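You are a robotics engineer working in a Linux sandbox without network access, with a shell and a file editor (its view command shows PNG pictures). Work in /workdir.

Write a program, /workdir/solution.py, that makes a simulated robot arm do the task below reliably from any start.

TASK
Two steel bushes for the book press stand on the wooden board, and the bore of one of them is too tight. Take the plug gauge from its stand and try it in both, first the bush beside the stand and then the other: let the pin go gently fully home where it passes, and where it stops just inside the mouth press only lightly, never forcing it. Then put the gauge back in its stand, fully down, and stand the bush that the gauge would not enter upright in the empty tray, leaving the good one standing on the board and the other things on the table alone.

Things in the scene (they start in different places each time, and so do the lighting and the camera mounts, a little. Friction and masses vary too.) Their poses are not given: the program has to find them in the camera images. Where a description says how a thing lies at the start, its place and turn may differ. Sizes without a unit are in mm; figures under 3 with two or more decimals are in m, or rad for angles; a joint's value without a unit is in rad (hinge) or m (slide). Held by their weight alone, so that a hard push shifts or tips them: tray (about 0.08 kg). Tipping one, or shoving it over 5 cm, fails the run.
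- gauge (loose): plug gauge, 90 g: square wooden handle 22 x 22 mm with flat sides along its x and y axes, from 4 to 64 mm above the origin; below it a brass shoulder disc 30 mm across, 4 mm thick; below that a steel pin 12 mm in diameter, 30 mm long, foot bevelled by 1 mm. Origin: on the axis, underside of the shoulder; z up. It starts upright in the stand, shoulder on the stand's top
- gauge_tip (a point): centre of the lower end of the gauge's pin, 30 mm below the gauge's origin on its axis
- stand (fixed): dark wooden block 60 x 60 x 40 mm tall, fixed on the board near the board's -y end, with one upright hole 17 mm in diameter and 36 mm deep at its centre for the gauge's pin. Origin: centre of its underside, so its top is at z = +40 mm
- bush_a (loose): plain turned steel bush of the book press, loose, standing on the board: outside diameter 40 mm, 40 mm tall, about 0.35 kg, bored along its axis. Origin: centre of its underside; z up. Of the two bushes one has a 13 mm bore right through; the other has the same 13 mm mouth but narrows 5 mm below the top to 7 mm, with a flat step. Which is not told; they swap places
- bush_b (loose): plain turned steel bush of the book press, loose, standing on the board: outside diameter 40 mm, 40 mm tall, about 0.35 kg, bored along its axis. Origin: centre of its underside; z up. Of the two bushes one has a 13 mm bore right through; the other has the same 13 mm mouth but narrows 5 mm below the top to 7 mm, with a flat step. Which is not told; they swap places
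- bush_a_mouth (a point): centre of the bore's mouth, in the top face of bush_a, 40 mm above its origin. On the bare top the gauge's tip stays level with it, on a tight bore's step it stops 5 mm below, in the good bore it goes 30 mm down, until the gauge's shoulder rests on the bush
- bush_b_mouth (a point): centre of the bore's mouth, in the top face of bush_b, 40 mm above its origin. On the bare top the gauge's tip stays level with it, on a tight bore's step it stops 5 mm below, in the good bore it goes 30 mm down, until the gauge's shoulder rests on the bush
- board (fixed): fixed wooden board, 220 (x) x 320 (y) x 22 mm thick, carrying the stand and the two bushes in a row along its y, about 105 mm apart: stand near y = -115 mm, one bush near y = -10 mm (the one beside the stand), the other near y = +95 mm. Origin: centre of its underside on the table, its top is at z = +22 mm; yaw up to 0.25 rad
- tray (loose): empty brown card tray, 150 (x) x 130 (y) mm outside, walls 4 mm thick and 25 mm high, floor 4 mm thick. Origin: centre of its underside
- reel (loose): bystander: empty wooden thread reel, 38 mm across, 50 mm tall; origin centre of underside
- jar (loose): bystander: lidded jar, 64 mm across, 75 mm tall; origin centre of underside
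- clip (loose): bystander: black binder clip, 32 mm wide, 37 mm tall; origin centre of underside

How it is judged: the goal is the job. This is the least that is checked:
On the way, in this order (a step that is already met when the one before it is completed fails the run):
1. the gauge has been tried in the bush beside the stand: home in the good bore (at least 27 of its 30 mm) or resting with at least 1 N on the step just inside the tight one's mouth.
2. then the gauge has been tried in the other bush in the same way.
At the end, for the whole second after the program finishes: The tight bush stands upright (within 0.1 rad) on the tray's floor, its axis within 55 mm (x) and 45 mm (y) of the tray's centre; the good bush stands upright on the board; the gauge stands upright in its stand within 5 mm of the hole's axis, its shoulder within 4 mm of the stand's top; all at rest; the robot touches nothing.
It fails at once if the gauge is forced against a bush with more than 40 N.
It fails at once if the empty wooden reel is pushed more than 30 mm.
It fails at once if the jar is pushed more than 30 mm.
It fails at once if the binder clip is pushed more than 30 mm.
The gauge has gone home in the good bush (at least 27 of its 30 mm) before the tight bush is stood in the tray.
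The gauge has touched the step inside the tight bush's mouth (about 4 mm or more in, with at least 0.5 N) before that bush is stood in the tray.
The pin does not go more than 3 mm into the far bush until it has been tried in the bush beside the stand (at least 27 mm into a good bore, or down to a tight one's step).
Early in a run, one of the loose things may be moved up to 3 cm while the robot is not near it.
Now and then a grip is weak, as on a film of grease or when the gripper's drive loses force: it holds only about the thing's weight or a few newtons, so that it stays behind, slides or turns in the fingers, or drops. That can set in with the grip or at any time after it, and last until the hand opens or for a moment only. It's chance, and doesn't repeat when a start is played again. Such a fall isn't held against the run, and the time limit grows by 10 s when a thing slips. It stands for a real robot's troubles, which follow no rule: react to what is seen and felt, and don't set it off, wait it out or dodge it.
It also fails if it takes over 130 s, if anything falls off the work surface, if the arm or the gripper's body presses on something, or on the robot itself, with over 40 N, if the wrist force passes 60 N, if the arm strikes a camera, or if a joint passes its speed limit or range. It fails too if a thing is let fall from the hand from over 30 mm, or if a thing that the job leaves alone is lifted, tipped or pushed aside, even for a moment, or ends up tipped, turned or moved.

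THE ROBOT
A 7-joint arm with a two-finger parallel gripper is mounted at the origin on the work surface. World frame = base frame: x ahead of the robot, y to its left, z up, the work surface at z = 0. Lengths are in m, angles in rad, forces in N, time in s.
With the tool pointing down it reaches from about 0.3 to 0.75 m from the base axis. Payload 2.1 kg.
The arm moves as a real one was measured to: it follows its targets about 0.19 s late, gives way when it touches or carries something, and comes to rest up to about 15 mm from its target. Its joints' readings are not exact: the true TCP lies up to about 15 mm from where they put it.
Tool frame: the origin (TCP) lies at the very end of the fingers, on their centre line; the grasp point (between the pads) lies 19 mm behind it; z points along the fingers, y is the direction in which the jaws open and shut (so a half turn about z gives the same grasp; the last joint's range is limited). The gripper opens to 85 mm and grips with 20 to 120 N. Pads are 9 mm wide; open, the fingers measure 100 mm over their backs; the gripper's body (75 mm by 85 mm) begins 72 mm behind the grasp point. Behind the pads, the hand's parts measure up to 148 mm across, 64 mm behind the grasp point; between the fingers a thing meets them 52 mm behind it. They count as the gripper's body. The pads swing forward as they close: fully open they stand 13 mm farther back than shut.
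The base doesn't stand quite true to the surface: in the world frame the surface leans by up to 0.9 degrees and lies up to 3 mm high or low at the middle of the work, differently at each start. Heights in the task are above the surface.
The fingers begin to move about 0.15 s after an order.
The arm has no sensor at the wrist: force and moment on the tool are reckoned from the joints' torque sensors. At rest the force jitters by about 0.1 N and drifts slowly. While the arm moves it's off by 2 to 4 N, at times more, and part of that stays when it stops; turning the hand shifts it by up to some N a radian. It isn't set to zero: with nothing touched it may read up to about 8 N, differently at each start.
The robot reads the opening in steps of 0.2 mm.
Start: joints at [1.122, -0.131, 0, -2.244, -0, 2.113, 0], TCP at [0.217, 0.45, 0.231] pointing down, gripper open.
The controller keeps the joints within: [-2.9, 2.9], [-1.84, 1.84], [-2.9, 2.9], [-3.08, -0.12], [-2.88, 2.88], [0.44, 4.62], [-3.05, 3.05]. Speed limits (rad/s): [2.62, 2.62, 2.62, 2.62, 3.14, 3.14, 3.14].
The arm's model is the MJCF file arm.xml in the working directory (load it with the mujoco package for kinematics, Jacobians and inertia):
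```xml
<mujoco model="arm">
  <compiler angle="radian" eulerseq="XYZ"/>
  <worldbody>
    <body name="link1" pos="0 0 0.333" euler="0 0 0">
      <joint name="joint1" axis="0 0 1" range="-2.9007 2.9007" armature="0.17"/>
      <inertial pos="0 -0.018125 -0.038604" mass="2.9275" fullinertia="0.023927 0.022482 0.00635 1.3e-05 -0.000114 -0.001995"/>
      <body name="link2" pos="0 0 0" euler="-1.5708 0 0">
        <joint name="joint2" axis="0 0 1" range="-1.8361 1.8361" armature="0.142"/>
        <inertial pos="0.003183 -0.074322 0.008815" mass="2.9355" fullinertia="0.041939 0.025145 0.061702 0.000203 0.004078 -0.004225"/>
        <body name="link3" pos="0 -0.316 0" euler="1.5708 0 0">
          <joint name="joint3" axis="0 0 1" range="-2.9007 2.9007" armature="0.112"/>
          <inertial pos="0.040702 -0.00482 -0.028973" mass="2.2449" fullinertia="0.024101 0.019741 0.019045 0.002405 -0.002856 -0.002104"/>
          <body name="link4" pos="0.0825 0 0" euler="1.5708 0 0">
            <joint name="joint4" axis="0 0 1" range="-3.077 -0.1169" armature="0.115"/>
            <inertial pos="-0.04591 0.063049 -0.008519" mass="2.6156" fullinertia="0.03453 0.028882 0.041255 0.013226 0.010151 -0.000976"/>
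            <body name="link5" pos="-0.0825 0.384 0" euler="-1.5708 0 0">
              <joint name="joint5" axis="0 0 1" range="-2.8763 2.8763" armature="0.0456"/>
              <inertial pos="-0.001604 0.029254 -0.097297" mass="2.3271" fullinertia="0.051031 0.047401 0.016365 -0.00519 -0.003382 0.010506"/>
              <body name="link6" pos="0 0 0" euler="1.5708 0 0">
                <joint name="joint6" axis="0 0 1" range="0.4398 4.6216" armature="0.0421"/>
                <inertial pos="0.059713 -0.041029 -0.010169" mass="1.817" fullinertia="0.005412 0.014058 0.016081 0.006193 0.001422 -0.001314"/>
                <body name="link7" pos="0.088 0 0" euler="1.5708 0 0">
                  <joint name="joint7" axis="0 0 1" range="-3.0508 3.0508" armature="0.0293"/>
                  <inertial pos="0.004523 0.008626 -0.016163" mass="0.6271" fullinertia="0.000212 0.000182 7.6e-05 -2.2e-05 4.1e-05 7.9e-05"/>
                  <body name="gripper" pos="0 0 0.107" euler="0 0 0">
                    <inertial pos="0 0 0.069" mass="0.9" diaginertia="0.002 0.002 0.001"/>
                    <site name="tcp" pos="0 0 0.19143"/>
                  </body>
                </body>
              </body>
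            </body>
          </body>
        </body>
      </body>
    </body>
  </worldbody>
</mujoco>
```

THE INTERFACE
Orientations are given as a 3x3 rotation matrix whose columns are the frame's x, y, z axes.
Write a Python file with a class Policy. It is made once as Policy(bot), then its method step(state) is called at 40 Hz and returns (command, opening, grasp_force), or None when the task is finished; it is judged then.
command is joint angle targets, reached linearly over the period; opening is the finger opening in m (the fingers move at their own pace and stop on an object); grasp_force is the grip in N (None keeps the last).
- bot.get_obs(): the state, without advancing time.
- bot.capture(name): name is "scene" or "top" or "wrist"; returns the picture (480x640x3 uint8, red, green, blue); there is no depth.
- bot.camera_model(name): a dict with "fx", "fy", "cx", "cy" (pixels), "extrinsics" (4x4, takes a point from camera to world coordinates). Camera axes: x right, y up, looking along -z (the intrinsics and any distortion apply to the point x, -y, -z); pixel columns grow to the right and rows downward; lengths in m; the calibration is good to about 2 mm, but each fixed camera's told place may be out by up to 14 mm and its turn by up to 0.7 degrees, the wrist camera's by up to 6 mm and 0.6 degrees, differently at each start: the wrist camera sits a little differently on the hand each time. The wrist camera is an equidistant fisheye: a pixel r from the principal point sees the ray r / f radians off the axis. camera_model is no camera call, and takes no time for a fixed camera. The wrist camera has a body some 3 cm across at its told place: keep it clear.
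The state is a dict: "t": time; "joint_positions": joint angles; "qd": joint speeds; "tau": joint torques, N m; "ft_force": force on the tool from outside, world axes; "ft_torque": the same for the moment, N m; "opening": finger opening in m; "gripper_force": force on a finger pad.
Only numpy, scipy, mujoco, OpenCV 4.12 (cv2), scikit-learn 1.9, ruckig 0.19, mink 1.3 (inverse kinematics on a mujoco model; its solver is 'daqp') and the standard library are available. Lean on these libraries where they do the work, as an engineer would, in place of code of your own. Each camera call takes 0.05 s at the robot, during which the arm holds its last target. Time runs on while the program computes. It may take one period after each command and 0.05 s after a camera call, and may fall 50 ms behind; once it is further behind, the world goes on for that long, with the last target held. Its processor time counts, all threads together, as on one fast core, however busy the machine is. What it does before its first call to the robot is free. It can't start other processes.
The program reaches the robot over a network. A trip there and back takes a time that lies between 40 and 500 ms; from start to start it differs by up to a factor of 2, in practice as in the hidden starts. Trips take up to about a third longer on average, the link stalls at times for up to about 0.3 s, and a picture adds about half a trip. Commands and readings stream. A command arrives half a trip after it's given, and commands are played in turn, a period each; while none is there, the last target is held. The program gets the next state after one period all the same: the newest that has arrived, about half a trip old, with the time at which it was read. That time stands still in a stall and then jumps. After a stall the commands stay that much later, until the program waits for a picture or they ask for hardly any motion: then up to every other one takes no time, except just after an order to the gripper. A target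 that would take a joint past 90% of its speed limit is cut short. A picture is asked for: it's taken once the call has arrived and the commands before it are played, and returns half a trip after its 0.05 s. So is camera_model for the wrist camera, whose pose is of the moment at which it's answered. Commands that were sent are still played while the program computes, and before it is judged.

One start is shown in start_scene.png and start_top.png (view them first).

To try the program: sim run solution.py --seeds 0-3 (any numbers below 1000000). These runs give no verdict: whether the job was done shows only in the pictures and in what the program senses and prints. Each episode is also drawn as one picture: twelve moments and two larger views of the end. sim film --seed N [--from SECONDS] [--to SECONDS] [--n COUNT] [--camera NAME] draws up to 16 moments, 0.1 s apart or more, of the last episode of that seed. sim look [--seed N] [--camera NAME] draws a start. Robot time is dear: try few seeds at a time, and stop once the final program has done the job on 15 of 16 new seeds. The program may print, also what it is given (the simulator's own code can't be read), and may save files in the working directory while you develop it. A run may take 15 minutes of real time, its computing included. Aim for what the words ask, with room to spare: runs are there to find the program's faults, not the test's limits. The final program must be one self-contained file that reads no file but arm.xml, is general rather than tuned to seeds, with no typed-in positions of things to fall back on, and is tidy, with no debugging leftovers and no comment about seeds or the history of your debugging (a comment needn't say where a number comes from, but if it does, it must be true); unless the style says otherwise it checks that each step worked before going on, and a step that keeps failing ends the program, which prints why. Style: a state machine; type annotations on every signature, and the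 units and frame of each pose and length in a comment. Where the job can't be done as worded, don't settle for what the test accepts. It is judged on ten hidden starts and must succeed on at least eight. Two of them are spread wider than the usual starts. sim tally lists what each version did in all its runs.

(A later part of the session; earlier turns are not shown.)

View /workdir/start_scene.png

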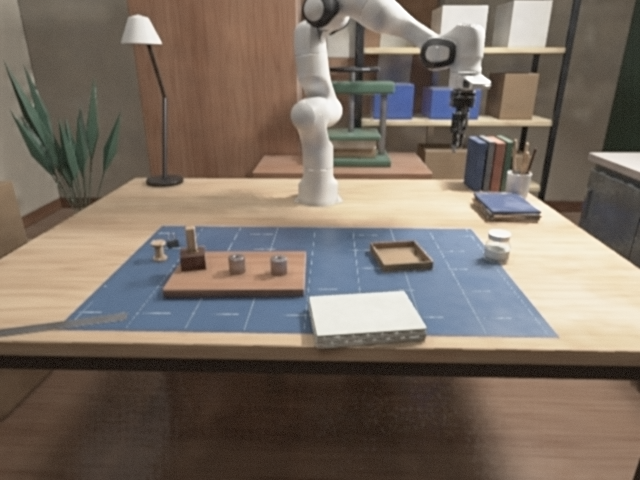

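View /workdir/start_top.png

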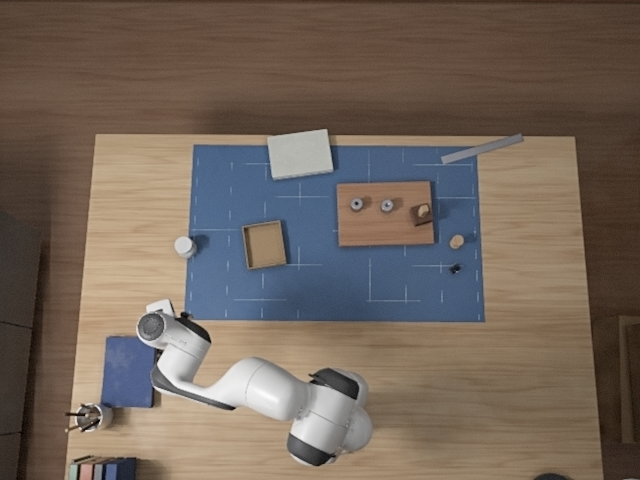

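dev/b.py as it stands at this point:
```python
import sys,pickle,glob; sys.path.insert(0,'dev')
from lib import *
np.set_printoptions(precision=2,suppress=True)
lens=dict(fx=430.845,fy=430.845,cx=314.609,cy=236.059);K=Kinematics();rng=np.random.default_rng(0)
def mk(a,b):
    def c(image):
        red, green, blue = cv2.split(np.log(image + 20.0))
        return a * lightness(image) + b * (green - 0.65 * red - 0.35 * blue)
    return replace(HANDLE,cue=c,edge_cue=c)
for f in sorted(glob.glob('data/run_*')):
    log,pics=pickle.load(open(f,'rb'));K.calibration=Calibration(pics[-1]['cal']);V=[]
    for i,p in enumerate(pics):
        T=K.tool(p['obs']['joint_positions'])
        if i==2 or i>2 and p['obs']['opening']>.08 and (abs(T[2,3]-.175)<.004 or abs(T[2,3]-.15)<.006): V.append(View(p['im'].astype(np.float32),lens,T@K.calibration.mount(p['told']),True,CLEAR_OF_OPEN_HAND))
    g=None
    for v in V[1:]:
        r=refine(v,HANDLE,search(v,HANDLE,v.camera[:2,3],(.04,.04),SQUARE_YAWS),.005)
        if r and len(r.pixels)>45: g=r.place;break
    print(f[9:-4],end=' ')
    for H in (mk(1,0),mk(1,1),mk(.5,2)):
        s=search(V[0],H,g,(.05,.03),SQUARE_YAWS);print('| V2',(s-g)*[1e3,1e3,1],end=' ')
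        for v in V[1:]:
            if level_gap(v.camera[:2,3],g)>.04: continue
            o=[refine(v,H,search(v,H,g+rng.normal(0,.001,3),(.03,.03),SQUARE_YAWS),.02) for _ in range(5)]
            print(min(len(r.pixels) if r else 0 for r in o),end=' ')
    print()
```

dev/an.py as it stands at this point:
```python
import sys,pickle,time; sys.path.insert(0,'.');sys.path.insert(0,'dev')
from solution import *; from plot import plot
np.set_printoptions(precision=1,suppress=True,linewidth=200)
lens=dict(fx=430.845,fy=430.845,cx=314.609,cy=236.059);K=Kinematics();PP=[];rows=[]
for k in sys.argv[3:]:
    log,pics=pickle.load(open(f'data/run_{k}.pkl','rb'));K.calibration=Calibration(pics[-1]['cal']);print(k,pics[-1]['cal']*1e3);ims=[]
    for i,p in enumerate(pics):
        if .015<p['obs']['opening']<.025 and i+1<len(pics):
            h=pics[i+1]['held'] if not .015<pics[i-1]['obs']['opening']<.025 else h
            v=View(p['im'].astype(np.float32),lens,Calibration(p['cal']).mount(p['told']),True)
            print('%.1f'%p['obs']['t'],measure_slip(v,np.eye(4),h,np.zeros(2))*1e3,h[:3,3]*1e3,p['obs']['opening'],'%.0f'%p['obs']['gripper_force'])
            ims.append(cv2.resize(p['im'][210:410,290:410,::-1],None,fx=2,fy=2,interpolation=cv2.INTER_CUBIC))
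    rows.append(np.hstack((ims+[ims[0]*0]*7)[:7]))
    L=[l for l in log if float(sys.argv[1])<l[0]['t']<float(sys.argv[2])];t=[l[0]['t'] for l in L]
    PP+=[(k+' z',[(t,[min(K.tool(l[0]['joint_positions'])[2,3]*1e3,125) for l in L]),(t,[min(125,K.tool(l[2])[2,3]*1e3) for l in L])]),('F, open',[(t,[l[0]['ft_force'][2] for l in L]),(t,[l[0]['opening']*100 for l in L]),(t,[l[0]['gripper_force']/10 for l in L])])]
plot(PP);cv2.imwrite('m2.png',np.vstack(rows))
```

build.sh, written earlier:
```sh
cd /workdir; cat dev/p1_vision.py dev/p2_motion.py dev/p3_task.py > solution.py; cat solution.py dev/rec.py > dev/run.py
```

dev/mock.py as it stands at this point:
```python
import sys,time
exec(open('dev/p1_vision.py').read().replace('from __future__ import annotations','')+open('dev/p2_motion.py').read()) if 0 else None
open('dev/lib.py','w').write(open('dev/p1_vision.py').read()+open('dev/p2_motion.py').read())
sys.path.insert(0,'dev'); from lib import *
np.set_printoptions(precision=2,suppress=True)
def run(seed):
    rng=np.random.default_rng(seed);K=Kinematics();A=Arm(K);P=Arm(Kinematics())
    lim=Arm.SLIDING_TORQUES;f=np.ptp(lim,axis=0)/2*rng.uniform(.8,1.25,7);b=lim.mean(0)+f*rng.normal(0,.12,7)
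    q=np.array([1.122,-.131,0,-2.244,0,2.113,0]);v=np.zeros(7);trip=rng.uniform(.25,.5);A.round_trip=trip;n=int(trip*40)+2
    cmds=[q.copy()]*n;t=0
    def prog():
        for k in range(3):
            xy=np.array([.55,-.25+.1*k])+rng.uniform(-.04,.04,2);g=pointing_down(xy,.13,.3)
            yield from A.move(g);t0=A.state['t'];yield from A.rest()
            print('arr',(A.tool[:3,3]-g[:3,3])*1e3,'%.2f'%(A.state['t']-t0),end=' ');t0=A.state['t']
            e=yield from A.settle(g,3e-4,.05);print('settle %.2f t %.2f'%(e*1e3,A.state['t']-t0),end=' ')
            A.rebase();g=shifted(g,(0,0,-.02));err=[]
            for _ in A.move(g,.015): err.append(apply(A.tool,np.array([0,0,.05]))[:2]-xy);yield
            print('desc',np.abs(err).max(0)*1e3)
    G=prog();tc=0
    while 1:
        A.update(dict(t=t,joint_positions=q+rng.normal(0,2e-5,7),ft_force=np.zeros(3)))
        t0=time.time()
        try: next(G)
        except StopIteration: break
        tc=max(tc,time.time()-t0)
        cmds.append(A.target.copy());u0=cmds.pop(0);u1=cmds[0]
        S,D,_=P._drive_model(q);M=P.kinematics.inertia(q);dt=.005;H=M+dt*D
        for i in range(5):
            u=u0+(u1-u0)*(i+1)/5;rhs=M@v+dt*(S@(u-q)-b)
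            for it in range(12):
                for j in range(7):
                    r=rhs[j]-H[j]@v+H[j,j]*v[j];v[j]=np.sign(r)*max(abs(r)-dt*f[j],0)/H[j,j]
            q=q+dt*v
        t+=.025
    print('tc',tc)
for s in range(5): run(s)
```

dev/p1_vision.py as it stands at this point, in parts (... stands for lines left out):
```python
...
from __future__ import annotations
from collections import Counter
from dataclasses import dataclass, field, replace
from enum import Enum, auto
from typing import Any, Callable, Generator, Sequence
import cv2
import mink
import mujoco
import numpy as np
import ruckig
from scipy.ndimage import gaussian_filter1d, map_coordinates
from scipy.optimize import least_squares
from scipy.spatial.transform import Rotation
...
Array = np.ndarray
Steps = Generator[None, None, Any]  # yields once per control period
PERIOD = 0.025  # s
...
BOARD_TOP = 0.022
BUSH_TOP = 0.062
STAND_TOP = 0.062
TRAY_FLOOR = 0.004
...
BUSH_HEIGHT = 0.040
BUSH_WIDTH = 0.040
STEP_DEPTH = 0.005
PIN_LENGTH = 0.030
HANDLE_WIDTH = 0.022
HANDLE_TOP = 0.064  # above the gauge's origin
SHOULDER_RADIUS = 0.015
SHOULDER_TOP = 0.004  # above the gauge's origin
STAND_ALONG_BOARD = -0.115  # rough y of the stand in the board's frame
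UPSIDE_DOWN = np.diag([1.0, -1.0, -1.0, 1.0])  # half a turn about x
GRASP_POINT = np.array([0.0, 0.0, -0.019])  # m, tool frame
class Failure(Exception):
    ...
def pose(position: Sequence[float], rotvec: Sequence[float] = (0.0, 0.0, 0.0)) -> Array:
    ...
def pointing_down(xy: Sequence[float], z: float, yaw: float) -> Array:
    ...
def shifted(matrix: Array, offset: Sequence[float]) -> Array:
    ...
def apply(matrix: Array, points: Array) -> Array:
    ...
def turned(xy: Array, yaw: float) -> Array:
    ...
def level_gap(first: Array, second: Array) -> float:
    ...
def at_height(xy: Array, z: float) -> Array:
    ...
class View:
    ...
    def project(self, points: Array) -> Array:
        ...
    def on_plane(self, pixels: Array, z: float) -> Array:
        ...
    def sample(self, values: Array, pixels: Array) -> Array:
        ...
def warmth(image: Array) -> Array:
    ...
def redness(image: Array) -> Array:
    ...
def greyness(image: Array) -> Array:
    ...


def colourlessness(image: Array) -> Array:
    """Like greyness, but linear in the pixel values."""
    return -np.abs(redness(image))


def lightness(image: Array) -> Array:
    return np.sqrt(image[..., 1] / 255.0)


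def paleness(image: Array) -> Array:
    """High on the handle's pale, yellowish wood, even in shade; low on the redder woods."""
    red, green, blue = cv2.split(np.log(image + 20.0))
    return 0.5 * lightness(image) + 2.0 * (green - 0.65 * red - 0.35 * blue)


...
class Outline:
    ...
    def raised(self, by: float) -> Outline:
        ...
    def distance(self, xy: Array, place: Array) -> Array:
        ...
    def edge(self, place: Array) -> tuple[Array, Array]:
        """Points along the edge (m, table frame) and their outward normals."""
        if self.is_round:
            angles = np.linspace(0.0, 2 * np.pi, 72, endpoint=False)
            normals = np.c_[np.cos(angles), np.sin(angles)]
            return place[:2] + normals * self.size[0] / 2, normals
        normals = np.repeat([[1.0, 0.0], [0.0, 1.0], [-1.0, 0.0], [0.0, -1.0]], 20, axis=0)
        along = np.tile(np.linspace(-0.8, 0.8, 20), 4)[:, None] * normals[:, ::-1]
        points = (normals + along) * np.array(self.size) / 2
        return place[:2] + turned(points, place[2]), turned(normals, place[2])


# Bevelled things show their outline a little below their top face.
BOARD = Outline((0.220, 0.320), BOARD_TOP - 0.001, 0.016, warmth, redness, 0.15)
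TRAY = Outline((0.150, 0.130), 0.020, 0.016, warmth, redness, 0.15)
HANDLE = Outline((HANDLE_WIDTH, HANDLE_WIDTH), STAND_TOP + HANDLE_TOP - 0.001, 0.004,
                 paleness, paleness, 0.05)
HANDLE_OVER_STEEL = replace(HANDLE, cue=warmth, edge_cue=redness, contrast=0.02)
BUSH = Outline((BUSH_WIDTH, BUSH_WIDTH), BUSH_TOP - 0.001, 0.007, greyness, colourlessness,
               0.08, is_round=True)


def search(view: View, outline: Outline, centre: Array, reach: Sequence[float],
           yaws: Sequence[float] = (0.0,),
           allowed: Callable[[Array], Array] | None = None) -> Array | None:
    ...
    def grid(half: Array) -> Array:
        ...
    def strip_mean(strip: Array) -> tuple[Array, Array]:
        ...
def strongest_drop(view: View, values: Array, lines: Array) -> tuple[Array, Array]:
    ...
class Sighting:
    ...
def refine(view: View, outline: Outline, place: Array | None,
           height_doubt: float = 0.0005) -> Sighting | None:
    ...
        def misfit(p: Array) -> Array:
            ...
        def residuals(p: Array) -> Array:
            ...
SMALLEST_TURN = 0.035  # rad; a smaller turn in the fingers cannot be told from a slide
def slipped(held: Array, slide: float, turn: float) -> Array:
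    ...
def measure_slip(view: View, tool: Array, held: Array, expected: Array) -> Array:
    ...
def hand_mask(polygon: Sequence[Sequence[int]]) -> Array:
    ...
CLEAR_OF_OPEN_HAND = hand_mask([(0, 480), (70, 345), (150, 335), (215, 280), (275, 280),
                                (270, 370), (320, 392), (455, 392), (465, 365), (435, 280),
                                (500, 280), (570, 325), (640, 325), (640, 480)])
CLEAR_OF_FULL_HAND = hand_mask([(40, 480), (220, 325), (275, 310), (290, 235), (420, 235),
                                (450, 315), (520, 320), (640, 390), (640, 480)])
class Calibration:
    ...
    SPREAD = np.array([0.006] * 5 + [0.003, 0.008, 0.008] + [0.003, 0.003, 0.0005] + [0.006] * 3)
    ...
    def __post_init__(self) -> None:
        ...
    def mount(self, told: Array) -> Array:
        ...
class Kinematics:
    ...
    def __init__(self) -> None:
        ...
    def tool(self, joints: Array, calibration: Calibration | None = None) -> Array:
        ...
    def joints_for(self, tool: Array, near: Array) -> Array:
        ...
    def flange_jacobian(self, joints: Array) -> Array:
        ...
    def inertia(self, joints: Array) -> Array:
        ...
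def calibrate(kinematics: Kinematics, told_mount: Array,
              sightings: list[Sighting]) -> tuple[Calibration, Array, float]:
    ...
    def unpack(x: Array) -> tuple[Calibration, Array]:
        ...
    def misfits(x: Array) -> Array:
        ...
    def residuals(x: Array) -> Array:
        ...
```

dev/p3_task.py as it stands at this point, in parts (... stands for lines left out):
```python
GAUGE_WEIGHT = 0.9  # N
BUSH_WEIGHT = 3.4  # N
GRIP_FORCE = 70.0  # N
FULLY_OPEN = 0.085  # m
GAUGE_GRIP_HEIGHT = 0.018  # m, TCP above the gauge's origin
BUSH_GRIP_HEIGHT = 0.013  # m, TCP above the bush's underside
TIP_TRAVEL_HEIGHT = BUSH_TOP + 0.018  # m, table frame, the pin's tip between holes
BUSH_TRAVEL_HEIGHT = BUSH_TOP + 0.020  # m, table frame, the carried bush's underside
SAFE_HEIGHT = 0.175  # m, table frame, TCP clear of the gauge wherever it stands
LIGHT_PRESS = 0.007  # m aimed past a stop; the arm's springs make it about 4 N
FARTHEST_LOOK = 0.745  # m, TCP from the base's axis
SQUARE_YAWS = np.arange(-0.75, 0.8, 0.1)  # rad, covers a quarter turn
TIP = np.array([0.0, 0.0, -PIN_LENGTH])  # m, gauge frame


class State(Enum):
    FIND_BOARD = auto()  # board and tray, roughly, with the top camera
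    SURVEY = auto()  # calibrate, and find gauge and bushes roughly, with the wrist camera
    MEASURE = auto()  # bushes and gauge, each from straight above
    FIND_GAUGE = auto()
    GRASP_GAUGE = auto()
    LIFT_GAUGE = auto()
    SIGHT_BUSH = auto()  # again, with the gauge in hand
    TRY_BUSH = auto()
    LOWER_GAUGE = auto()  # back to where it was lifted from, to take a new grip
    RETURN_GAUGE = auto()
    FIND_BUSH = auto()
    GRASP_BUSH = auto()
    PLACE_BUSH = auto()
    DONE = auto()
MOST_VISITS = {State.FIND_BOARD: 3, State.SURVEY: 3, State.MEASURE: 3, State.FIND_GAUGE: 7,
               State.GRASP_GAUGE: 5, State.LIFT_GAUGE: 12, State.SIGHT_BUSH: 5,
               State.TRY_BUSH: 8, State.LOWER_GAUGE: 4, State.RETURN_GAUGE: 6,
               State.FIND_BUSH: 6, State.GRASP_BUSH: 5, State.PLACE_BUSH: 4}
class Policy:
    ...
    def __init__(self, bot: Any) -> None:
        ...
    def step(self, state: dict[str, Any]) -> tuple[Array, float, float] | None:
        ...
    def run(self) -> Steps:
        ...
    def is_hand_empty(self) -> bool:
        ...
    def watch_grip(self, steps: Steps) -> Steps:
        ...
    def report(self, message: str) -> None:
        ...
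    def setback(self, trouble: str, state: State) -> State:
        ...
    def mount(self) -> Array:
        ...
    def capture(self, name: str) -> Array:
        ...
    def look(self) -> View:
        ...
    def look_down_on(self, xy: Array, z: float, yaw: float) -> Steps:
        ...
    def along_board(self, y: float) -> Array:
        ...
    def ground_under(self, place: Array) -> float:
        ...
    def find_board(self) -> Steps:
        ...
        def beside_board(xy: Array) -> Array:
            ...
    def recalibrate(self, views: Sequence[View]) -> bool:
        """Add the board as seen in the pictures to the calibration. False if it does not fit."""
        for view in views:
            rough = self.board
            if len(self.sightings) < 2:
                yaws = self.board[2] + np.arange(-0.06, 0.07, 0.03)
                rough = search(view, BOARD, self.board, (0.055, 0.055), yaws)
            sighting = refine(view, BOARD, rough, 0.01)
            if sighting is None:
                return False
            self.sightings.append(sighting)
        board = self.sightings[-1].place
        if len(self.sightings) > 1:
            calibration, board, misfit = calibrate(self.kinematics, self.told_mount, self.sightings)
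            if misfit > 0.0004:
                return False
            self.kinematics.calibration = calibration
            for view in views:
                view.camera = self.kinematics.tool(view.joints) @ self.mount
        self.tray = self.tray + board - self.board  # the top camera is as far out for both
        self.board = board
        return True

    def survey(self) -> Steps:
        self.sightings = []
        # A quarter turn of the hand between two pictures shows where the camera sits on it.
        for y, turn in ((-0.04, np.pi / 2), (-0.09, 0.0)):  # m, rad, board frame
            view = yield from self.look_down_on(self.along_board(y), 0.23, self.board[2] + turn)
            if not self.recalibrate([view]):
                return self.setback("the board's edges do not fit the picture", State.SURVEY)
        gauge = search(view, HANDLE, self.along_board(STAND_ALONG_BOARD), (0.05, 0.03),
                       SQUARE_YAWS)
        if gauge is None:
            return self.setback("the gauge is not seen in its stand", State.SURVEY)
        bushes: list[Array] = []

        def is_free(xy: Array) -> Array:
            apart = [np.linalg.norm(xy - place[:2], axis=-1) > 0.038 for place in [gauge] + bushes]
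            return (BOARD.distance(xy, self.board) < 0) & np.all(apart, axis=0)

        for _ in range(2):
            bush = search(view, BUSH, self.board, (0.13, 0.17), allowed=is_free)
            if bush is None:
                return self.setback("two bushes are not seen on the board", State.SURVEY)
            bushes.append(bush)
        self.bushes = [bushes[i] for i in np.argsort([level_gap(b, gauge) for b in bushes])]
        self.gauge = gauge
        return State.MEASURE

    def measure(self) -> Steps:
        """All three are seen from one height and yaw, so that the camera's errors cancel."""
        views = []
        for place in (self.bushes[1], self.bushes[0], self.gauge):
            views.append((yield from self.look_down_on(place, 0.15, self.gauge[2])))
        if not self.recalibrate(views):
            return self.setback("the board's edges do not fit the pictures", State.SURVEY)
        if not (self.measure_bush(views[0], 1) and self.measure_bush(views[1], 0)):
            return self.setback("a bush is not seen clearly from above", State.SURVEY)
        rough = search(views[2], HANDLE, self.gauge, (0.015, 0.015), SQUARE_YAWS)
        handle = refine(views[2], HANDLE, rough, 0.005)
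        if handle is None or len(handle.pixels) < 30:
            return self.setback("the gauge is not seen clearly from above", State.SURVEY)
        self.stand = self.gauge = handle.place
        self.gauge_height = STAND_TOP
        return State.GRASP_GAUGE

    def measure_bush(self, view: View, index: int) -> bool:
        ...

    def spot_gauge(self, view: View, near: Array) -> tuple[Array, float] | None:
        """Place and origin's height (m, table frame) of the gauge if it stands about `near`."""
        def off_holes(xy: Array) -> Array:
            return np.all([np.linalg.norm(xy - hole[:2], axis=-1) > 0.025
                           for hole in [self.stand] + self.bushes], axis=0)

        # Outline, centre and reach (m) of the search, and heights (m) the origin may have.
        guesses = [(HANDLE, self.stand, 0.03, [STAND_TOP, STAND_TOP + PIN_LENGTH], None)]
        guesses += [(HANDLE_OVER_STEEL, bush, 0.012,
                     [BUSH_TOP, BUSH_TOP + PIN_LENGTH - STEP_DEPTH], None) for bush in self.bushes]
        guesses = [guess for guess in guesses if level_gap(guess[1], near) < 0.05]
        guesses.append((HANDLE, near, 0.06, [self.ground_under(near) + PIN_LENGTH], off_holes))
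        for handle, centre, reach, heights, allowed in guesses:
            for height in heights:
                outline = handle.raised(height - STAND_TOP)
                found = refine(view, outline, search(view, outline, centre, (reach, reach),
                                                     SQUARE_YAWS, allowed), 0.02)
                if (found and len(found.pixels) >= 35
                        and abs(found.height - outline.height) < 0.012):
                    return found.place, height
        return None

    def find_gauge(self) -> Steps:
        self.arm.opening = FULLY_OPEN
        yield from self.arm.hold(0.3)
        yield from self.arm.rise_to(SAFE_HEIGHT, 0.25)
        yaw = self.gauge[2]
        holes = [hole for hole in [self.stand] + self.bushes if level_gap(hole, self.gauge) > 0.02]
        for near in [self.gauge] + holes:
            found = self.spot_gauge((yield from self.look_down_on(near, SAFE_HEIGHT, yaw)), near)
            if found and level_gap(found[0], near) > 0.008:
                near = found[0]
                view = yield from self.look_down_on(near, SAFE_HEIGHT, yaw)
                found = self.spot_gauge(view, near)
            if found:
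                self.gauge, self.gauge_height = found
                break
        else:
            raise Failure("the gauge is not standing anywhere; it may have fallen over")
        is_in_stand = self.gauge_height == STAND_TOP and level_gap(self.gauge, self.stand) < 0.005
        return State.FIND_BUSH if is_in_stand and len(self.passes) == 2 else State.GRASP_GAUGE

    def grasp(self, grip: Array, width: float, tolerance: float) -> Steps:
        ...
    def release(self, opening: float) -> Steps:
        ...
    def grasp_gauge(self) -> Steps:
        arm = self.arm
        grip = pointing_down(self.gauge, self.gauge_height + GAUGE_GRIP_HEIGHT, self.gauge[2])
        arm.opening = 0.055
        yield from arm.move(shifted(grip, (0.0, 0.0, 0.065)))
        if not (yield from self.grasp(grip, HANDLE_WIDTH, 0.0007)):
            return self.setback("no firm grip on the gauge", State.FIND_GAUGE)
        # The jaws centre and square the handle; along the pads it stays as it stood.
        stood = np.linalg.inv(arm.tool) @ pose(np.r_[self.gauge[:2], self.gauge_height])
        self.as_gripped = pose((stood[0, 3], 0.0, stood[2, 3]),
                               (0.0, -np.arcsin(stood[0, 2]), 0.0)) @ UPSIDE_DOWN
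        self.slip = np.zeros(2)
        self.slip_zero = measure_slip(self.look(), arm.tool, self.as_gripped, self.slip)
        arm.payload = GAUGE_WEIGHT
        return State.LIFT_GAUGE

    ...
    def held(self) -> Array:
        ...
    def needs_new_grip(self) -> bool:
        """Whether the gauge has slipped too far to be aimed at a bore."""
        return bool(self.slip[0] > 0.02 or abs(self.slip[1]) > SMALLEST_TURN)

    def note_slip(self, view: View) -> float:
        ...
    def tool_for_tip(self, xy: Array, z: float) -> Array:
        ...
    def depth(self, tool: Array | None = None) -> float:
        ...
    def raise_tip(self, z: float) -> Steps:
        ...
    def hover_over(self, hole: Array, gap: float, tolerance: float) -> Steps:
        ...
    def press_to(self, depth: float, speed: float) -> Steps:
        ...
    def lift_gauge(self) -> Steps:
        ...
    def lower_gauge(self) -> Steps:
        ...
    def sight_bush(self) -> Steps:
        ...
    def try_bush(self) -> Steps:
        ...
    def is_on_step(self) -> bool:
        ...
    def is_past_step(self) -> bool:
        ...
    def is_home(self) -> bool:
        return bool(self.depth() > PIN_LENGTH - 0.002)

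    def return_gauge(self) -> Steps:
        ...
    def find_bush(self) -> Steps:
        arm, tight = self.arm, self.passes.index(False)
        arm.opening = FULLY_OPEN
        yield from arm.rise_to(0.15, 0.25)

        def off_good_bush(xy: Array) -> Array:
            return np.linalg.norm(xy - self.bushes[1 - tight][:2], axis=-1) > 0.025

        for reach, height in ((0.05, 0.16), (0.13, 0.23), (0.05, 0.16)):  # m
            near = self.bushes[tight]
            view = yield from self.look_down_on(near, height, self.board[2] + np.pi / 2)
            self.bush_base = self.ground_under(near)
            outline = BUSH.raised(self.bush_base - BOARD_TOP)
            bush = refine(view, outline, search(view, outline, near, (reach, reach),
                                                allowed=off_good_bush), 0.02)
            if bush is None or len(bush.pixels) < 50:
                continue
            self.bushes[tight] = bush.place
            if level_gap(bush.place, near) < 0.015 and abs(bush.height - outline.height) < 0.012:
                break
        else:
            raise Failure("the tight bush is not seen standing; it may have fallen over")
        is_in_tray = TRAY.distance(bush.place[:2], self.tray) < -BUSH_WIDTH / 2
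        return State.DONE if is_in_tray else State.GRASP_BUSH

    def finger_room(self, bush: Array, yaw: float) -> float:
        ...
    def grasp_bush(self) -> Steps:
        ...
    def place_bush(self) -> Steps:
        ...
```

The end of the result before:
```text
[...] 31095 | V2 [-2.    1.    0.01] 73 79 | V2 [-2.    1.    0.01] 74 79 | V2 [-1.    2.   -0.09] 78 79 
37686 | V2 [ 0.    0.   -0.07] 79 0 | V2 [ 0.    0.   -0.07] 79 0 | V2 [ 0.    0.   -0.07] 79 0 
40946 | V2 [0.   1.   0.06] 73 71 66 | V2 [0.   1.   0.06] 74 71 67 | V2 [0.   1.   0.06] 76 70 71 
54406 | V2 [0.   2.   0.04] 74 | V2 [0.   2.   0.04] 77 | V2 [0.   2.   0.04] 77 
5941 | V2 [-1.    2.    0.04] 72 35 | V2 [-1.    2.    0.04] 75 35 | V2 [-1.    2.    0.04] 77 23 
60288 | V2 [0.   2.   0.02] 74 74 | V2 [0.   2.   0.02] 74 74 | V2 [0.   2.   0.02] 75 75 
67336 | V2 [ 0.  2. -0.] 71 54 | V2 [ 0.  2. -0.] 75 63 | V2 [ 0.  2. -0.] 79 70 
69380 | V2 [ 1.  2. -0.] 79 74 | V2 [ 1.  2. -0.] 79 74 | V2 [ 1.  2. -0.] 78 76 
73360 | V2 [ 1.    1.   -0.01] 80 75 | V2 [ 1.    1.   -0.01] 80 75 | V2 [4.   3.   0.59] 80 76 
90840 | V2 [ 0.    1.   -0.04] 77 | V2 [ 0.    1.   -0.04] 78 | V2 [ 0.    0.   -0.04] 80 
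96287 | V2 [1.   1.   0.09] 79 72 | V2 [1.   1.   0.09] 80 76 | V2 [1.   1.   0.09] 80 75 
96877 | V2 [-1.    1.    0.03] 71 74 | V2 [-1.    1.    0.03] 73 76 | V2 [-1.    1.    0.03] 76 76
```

```bash
cd /workdir; cat > dev/b.py <<'E'
import sys,pickle,glob; sys.path.insert(0,'dev')
from lib import *
lens=dict(fx=430.8450674720209,fy=430.8450674720209,cx=314.6091405928814,cy=236.05926176556136);K=Kinematics()
log,pics=pickle.load(open('data/run_67336.pkl','rb'));K.calibration=Calibration(pics[-1]['cal'])
V=[View(p['im'].astype(np.float32),lens,K.tool(p['obs']['joint_positions'])@K.calibration.mount(p['told']),True,CLEAR_OF_OPEN_HAND) for p in pics[1:]]
H=replace(HANDLE,cue=lightness,edge_cue=lightness)
g=refine(V[4],H,search(V[4],H,V[4].camera[:2,3],(.015,.015),SQUARE_YAWS),.005).place;print(g)
rng=np.random.default_rng(0)
for HH in (H,HANDLE):
  for i in range(10):
    s=search(V[-3],HH,g+rng.normal(0,.0003,3)*(i>0),(.03,.03),SQUARE_YAWS);r=refine(V[-3],HH,s,.02);print((s-g).round(4),round(search.score,3),r and (len(r.pixels),round(r.height,4)))
E
python dev/b.py
```

```text
[ 0.61398037 -0.19334297  0.25145984]
[ 0.002   0.003  -0.0015] 0.149 (78, np.float64(0.1091))
[ 0.002   0.0028 -0.0015] 0.15 (57, np.float64(0.1268))
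[ 0.0024  0.0023 -0.0015] 0.149 (55, np.float64(0.1251))
[ 0.0026  0.0028 -0.1015] 0.149 (67, np.float64(0.1098))
[ 0.0023  0.0029 -0.1015] 0.149 (78, np.float64(0.109))
[ 0.0018  0.0028 -0.0015] 0.149 (61, np.float64(0.1284))
[ 0.0021  0.0023 -0.0015] 0.151 (54, np.float64(0.1255))
[ 0.0024  0.0028 -0.1015] 0.15 (53, np.float64(0.1253))
[ 0.0023  0.003  -0.1015] 0.148 (78, np.float64(0.109))
[ 0.0017  0.0029 -0.0015] 0.148 (56, np.float64(0.1261))
[ 0.002   0.002  -0.0015] 0.174 (70, np.float64(0.1283))
[ 0.0022  0.0021 -0.0015] 0.173 (72, np.float64(0.1284))
[ 0.0018  0.002  -0.0015] 0.173 (72, np.float64(0.1284))
[ 0.0024  0.0026 -0.0015] 0.172 (70, np.float64(0.1284))
[ 0.0024  0.0022 -0.0015] 0.173 (71, np.float64(0.1284))
[ 0.0019  0.0024 -0.0015] 0.175 (70, np.float64(0.1284))
[ 0.0015  0.0024 -0.0015] 0.173 (72, np.float64(0.1284))
[ 0.0016  0.002  -0.0015] 0.172 (70, np.float64(0.1283))
[ 0.0016  0.0021 -0.0015] 0.173 (70, np.float64(0.1283))
[ 0.0022  0.0026 -0.0015] 0.173 (70, np.float64(0.1285))
```

```bash
cd /workdir; python - <<'E'
def rep(s,a,b):
    assert a in s,a
    return s.replace(a,b)
s=open('dev/p1_vision.py').read()
s=rep(s,'''def lightness(image: Array) -> Array:
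    return np.sqrt(image[..., 1] / 255.0)


''','')
s=rep(s,"0.5 * lightness(image) + 2.0 * (green - 0.65 * red - 0.35 * blue)","0.8 * np.sqrt(image[..., 1] / 255.0) + 1.2 * (green - 0.65 * red - 0.35 * blue)")
s=rep(s,"contrast=0.02)","contrast=0.015)")
open('dev/p1_vision.py','w').write(s)
s=open('dev/p3_task.py').read()
a=s.index("        # Outline, centre and reach");b=s.index("    def find_gauge")
s=s[:a]+'''        def handle_about(centre: Array, reach: float, outline: Outline,
                         allowed: Callable[[Array], Array] | None = None) -> Sighting | None:
            if level_gap(centre, near) > 0.05:
                return None
            rough = search(view, outline, centre, (reach, reach), SQUARE_YAWS, allowed)
            found = refine(view, outline, rough, 0.02)
            return found if found and len(found.pixels) >= 36 else None

        if found := handle_about(self.stand, 0.03, HANDLE):
            is_in_hole = (level_gap(found.place, self.stand) < 0.0045
                          and found.height < HANDLE.height + 0.018)
            return found.place, STAND_TOP if is_in_hole else STAND_TOP + PIN_LENGTH
        for bush in self.bushes:
            if found := handle_about(bush, 0.012, HANDLE_OVER_STEEL):
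                is_home = found.height < HANDLE.height + 0.009
                return found.place, BUSH_TOP if is_home else BUSH_TOP + PIN_LENGTH - STEP_DEPTH
        on_its_pin = self.ground_under(near) + PIN_LENGTH
        found = handle_about(near, 0.06, HANDLE.raised(on_its_pin - STAND_TOP), off_holes)
        return found and (found.place, on_its_pin)

'''+s[b:]
s=rep(s,"self.gauge_height == STAND_TOP and level_gap(self.gauge, self.stand) < 0.005","self.gauge_height == STAND_TOP and level_gap(self.gauge, self.stand) < 0.01")
s=rep(s,'''        arm.payload = GAUGE_WEIGHT
''','''        if abs(self.slip_zero[0]) > 0.005 or abs(self.slip_zero[1]) > 2 * SMALLEST_TURN:
            self.slip, self.slip_zero = self.slip_zero, np.zeros(2)  # it did not stand as thought
        arm.payload = GAUGE_WEIGHT
''')
open('dev/p3_task.py','w').write(s)
E
sh dev/build.sh
mk(){ (cat dev/run.py; echo "FAULTS=$2"; cat dev/inj.py) > dev/f_$1.py; }
mk a "[('try_bush',1,1.6,.8),('return_gauge',1,'off',.002,.005)]"
mk b "[('lift_gauge',2,0,1.2),('place_bush',1,0.15,.5)]"
mk c "[('try_bush',1,.0,.1),('try_bush',2,.5,.7)]"
sim run dev/f_a.py --seeds 16; sim run dev/f_b.py --seeds 9;  sim run dev/f_c.py --seeds 17
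```

```text
seed 16: ran (86.15 s, 0.44 s of it while the program computed)
  peaks (forces smoothed over 0.04 s; joint_speed as a share of its limit): {'wrist_N': 15.55, 'joint_speed': 0.58}
  printed:
    key 67336
       INJECT ('try_bush', 1, 1.6, 0.8)
       [22.5 grip 42]
       [23.3 grip 68]
     27.9 s  the gauge slid +12.4 mm and turned +0.00 rad
     30.0 s  the near bush is tight: 7.4 mm in, pressing 3.3 N
     42.7 s  the far bush is good: 32.4 mm in, pressing 2.3 N
     44.6 s  the gauge slid -1.4 mm and turned +0.00 rad
       INJECT ('return_gauge', 1, 'off', 0.002, 0.005)
     51.2 s  the gauge slid +1.0 mm and turned +0.00 rad
     51.2 s  the pin stopped 2.4 mm in; feeling for the hole
    find_board 1.1|survey 6.0|measure 6.7|grasp_gauge 4.5|lift_gauge 2.0|try_bush 9.8|lift_gauge 1.6|try_bush 11.1|lift_gauge 1.9|return_gauge 13.7|find_gauge 3.3|find_bush 2.5|grasp_bush 8.6|place_bush 9.0|find_bush 2.9|
     84.5 s  done: the tight bush is in the tray and the gauge in its stand
seed 16 drawn, picture: /workdir/pics/film_28_16.png
1 run
seed 9: ran (77.23 s, 0.42 s of it while the program computed)
  peaks (forces smoothed over 0.04 s; joint_speed as a share of its limit): {'wrist_N': 8.35, 'joint_speed': 0.57}
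  printed:
    key 37686
     26.3 s  the near bush is tight: 5.7 mm in, pressing 4.9 N
       INJECT ('lift_gauge', 2, 0, 1.2)
       [26.8 grip 9]
     27.9 s  the gauge slid +27.4 mm and turned +0.00 rad
     27.9 s  the gauge slid while being lifted -> LOWER_GAUGE
       [28.6 grip 68]
     49.0 s  the far bush is good: 30.3 mm in, pressing 5.6 N
       INJECT ('place_bush', 1, 0.15, 0.5)
       [69.0 grip 36]
     69.7 s  the bush has left the fingers -> FIND_BUSH
     75.7 s  giving up in FIND_BUSH: the tight bush is not seen standing; it may have fallen over
seed 9 drawn, picture: /workdir/pics/film_29_9.png
1 run
seed 17: ran (72.85 s, 0.5 s of it while the program computed)
  peaks (forces smoothed over 0.04 s; joint_speed as a share of its limit): {'wrist_N': 4.11, 'joint_speed': 0.53}
  printed:
    key 31776
       INJECT ('try_bush', 1, 0.0, 0.1)
       [21.7 grip 43]
     21.9 s  the gauge has left the fingers -> FIND_GAUGE
       INJECT ('try_bush', 2, 0.5, 0.7)
       [36.3 grip 12]
     37.1 s  the gauge has left the fingers -> FIND_GAUGE
     49.8 s  no firm grip on the gauge -> FIND_GAUGE
     59.1 s  no firm grip on the gauge -> FIND_GAUGE
     68.1 s  no firm grip on the gauge -> FIND_GAUGE
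     71.3 s  giving up in GRASP_GAUGE: it keeps failing; the last trouble: no firm grip on the gauge
seed 17 drawn, picture: /workdir/pics/film_30_17.png
1 run
```

```bash
cd /workdir; python - <<'E'
import pickle,cv2,numpy as np
rows=[]
for k,ii in ((31776,(8,9,10)),(31776,(-4,-3,-2)),(37686,(-3,-2,-1))):
    log,pics=pickle.load(open(f'data/run_{k}.pkl','rb'));print([round(p['obs']['t'],1) for p in pics])
    rows.append(np.hstack([pics[i]['im'][...,::-1] for i in ii]))
cv2.imwrite('m3.png',np.vstack(rows))
E
python dev/an.py 36 60 31776
```

View /workdir/m3.png

View /workdir/m.png

```text
[0.9, 4.1, 6.8, 9.3, 11.3, 13.5, 19.1, 21.1, 25.1, 26.6, 33.1, 35.1, 40.2, 42.2, 44.0, 52.9, 62.3, 71.3]
[0.9, 4.1, 6.8, 9.3, 11.3, 13.5, 19.1, 21.1, 25.1, 26.6, 33.1, 35.1, 40.2, 42.2, 44.0, 52.9, 62.3, 71.3]
[0.7, 4.1, 6.6, 8.9, 10.8, 12.8, 16.9, 18.8, 23.4, 26.3, 27.9, 33.6, 37.5, 39.1, 43.6, 46.4, 49.0, 50.8, 56.5, 60.6, 63.0, 72.1, 73.9, 75.7]
31776 [10.1  0.7 -0.5 13.1 -2.5  2.8 13.3 -6.1  2.2  1.3  0.1 -1.6  2.7 -4.4]
19.1 [-1.5  0. ] [-0.7  0.  19.6] 0.020223 68
21.1 [-1.2  0. ] [-0.7  0.  19.6] 0.020223 68
33.1 [-1.2  0. ] [-0.3  0.  18.5] 0.020412000000000003 68
35.1 [-0.9  0. ] [-0.3  0.  18.5] 0.020412000000000003 68
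```

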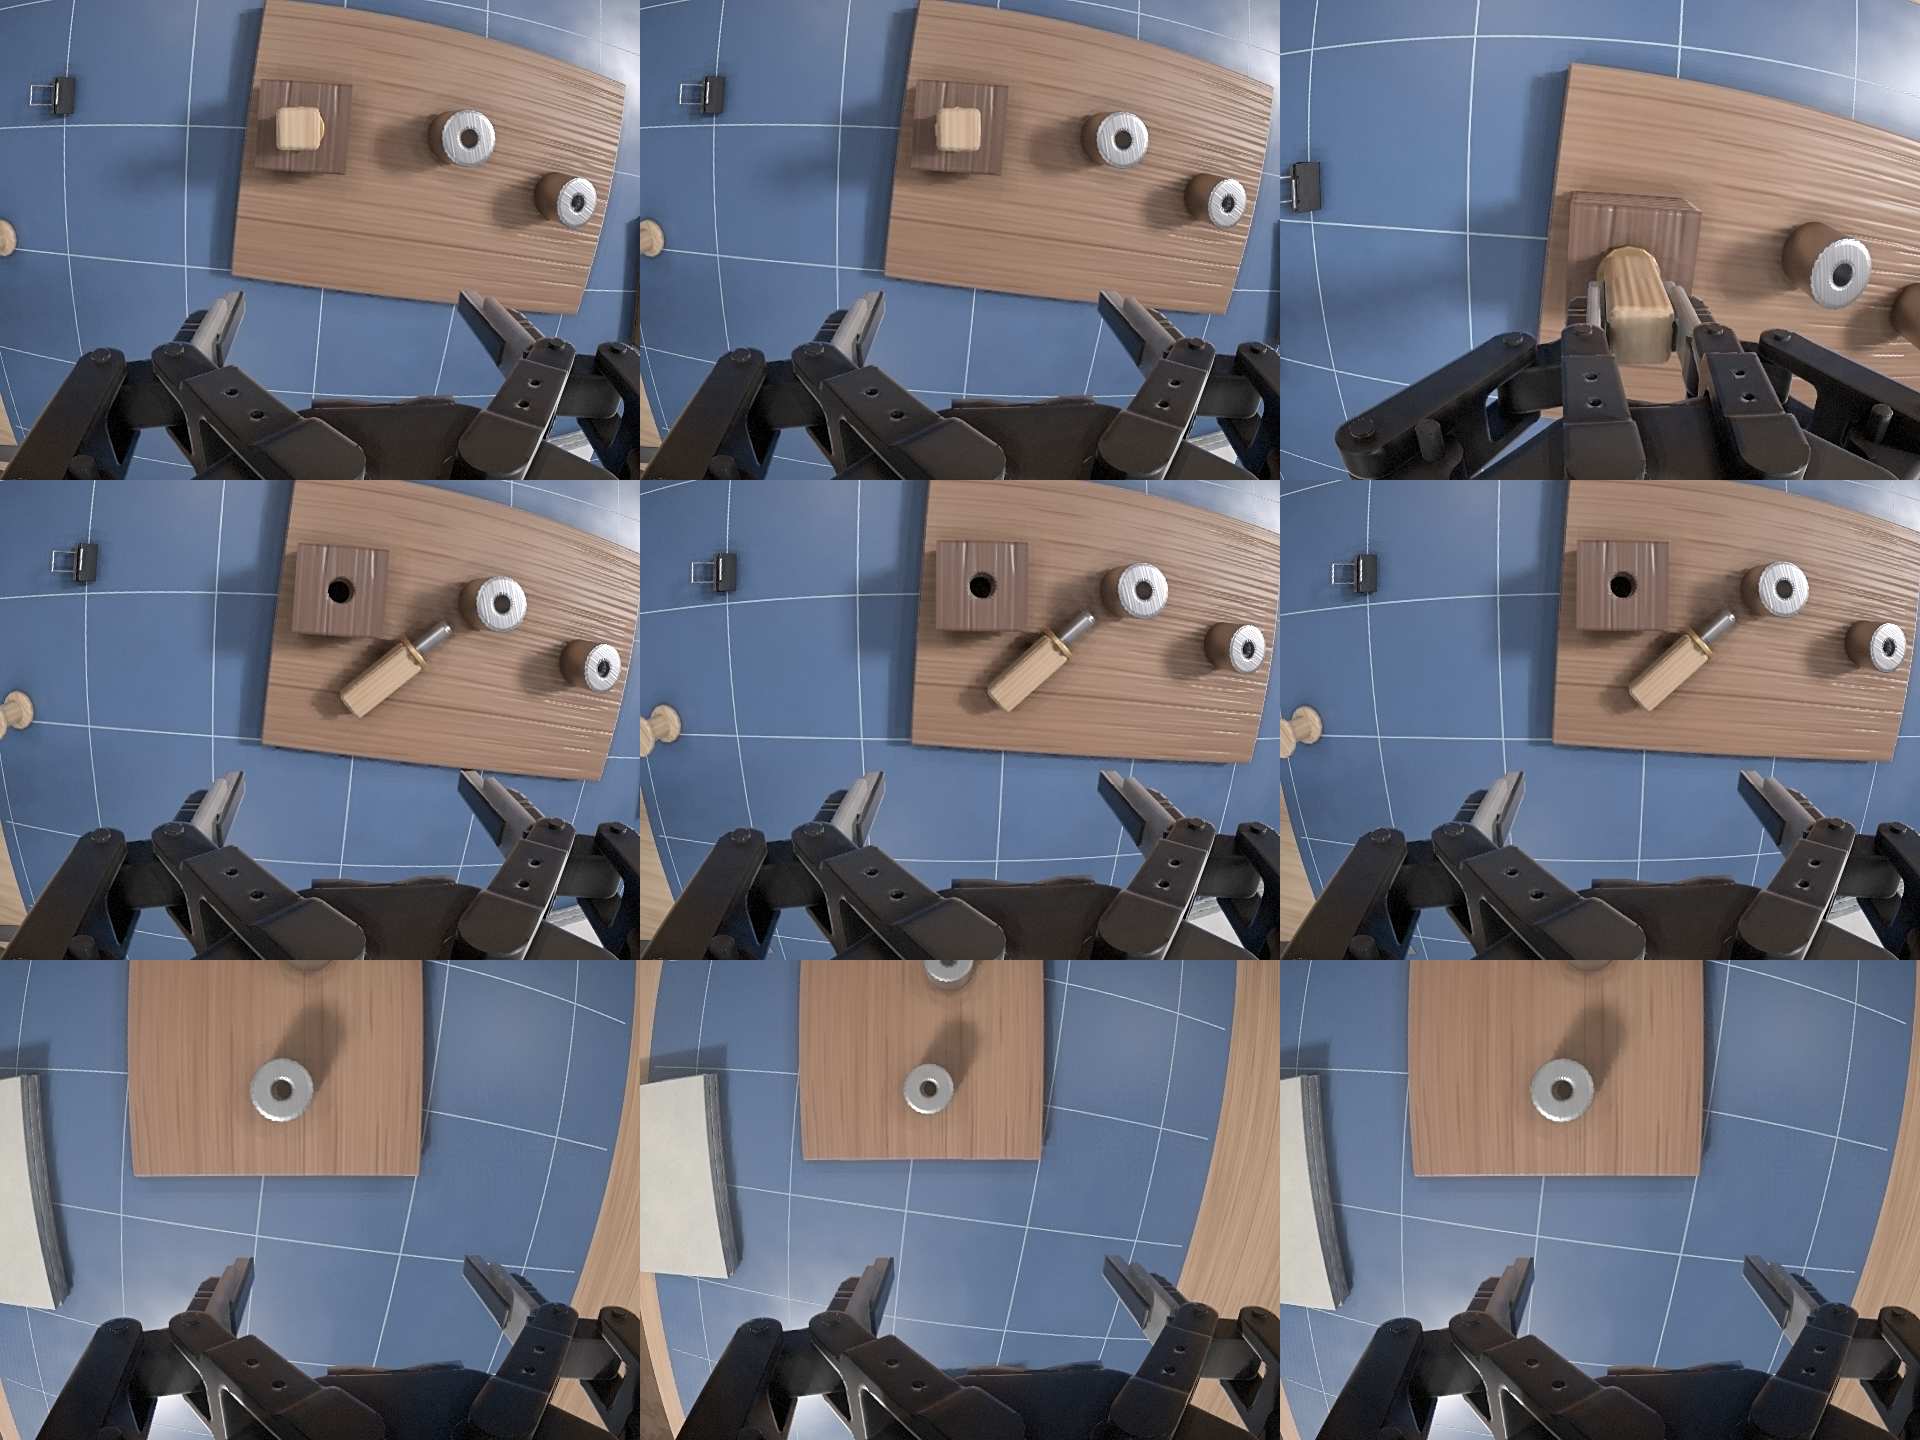

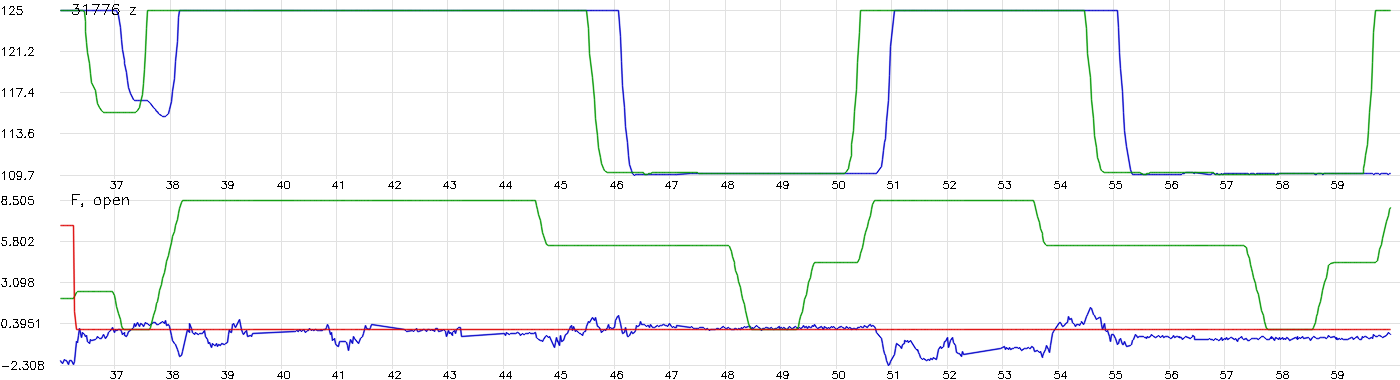

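```bash
cd /workdir; python - <<'E'
def rep(s,a,b):
    assert a in s,a
    return s.replace(a,b)
s=open('dev/p1_vision.py').read()
s=rep(s,"paleness, paleness, 0.05)\n","paleness, paleness, 0.095)\nHANDLE_OVER_WOOD = replace(HANDLE, contrast=0.06)\n")
s=rep(s,"0.020, 0.016, warmth, redness, 0.15)","0.020, 0.016, warmth, redness, 0.12)")
open('dev/p1_vision.py','w').write(s)
s=open('dev/p3_task.py').read()
s=rep(s,"FARTHEST_LOOK = 0.745","FARTHEST_LOOK = 0.76")
s=rep(s,'''class State(Enum):''','''def grip_yaws(place: Array) -> Array:
    """Tool yaws covering a quarter turn, for a square handle at about `place`.

    They keep the camera to one side of the hand, where a look straight down on a
    distant thing takes no more reach than gripping it does.
    """
    sideways = np.arctan2(place[1], place[0]) + 1.75
    return np.clip(place[2], sideways - 0.2, sideways + 0.2) + SQUARE_YAWS


class State(Enum):''')
a=s.index("        # A quarter turn of the hand");b=s.index("        if gauge is None:")
s=s[:a]+'''        views = []
        # A quarter turn of the hand between two pictures shows where the camera sits on it.
        for y, turn in ((0.0, 0.0), (STAND_ALONG_BOARD, np.pi / 2)):  # m, rad, board frame
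            views.append((yield from self.look_down_on(self.along_board(y), 0.23,
                                                       self.board[2] + turn)))
            if not self.recalibrate(views[-1:]):
                return self.setback("the board's edges do not fit the picture", State.SURVEY)
        stand = np.r_[self.along_board(STAND_ALONG_BOARD), self.board[2] + np.pi / 2]
        gauge = search(views[1], HANDLE, stand, (0.06, 0.04), grip_yaws(stand))
'''+s[b:]
s=rep(s,"bush = search(view, BUSH, self.board,","bush = search(views[0], BUSH, self.board,")
s=rep(s,'''            for view in views:
                view.camera = self.kinematics.tool(view.joints) @ self.mount
''','''            for sighting in self.sightings:
                sighting.view.camera = self.kinematics.tool(sighting.view.joints) @ self.mount
''')
s=rep(s,"(0.015, 0.015), SQUARE_YAWS)","(0.015, 0.015), grip_yaws(self.gauge))")
s=rep(s,"(reach, reach), SQUARE_YAWS, allowed)","(reach, reach), yaws, allowed)")
s=rep(s,'''        def off_holes(xy''','''        yaws = grip_yaws(np.r_[self.stand[:2], self.gauge[2]])

        def off_holes(xy''')
s=rep(s,"len(found.pixels) >= 36","len(found.pixels) >= 42")
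s=rep(s,"handle_about(near, 0.06, HANDLE.raised(on_its_pin - STAND_TOP), off_holes)","handle_about(near, 0.06, HANDLE_OVER_WOOD.raised(on_its_pin - STAND_TOP), off_holes)")
s=rep(s,"self.slip[0] > 0.02 or","self.slip[0] > 0.01 or")
s=rep(s,"return bool(self.depth() > PIN_LENGTH - 0.002)","return bool(-0.002 < self.depth() - PIN_LENGTH < 0.005)")
s=rep(s,'''        for reach, height in ((0.05, 0.16), (0.13, 0.23), (0.05, 0.16)):  # m
            near = self.bushes[tight]
            view = yield from self.look_down_on(near, height, self.board[2] + np.pi / 2)
''','''        # Reach of the search in x and y (m), TCP height (m) and tool yaw on the board (rad).
        close, wide = ((0.05, 0.05), 0.16, np.pi / 2), ((0.10, 0.20), 0.23, 0.0)
        for reach, height, turn in (close, wide, close):
            near = self.bushes[tight]
            view = yield from self.look_down_on(near, height, self.board[2] + turn)
''')
s=rep(s,'''search(view, outline, near, (reach, reach),
                                                allowed=off_good_bush), 0.02)''','''search(view, outline, near, reach,
                                                allowed=off_good_bush), 0.02)''')
s=rep(s,'''            if level_gap(bush.place, near) < 0.015 and abs(bush.height - outline.height) < 0.012:
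''','''            if level_gap(bush.place, near) < 0.03 and abs(bush.height - outline.height) < 0.012:
''')
open('dev/p3_task.py','w').write(s)
E
sh dev/build.sh; sim run dev/run.py --seeds 15-18 | grep -v drawn
```

```text
seed 15: ran (74.96 s, 0.43 s of it while the program computed)
  peaks (forces smoothed over 0.04 s; joint_speed as a share of its limit): {'wrist_N': 6.41, 'joint_speed': 0.66}
  printed:
    key 28742
     32.6 s  the near bush is good: 30.3 mm in, pressing 5.3 N
     43.0 s  the far bush is tight: 5.3 mm in, pressing 4.3 N
    find_board 0.9|survey 6.4|measure 6.4|grasp_gauge 5.8|lift_gauge 1.9|try_bush 11.1|lift_gauge 2.0|try_bush 8.3|lift_gauge 1.5|return_gauge 7.6|find_gauge 3.0|find_bush 2.3|grasp_bush 5.4|place_bush 7.8|find_bush 2.8|
     73.5 s  done: the tight bush is in the tray and the gauge in its stand
seed 16: ran (87.8 s, 0.45 s of it while the program computed)
  peaks (forces smoothed over 0.04 s; joint_speed as a share of its limit): {'wrist_N': 7.54, 'joint_speed': 0.65}
  printed:
    key 67336
       [23.7 grip 36]
     23.9 s  the gauge has left the fingers -> FIND_GAUGE
     41.9 s  the near bush is tight: 5.5 mm in, pressing 4.5 N
     53.8 s  the far bush is good: 30.5 mm in, pressing 4.6 N
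    find_board 1.1|survey 6.2|measure 6.6|grasp_gauge 7.5|lift_gauge 2.1|try_bush 0.5|find_gauge 2.7|grasp_gauge 5.3|lift_gauge 2.0|try_bush 7.9|lift_gauge 1.7|try_bush 10.2|lift_gauge 2.0|return_gauge 7.2|find_gauge 3.3|find_bush 2.1|grasp_bush 5.8|place_bush 9.2|find_bush 3.0|
     86.2 s  done: the tight bush is in the tray and the gauge in its stand
seed 17: ran (76.76 s, 0.43 s of it while the program computed)
  peaks (forces smoothed over 0.04 s; joint_speed as a share of its limit): {'wrist_N': 7.1, 'joint_speed': 0.67}
  printed:
    key 31776
     32.2 s  the near bush is good: 30.3 mm in, pressing 5.5 N
     43.2 s  the far bush is tight: 5.2 mm in, pressing 5.8 N
    find_board 1.0|survey 5.8|measure 6.7|grasp_gauge 7.5|lift_gauge 2.1|try_bush 9.1|lift_gauge 2.0|try_bush 9.0|lift_gauge 1.7|return_gauge 7.9|find_gauge 3.2|find_bush 2.4|grasp_bush 5.6|place_bush 8.1|find_bush 3.0|
     75.2 s  done: the tight bush is in the tray and the gauge in its stand
seed 18: ran (82.48 s, 0.42 s of it while the program computed)
  peaks (forces smoothed over 0.04 s; joint_speed as a share of its limit): {'wrist_N': 7.39, 'joint_speed': 0.65}
  printed:
    key 31847
     37.1 s  the near bush is good: 30.1 mm in, pressing 5.9 N
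     48.7 s  the far bush is tight: 5.0 mm in, pressing 5.9 N
    find_board 1.2|survey 6.2|measure 7.0|grasp_gauge 7.9|lift_gauge 2.1|try_bush 12.5|lift_gauge 2.1|try_bush 9.5|lift_gauge 1.7|return_gauge 7.3|find_gauge 3.3|find_bush 2.4|grasp_bush 6.2|place_bush 8.1|find_bush 3.2|
     80.9 s  done: the tight bush is in the tray and the gauge in its stand
4 run
```

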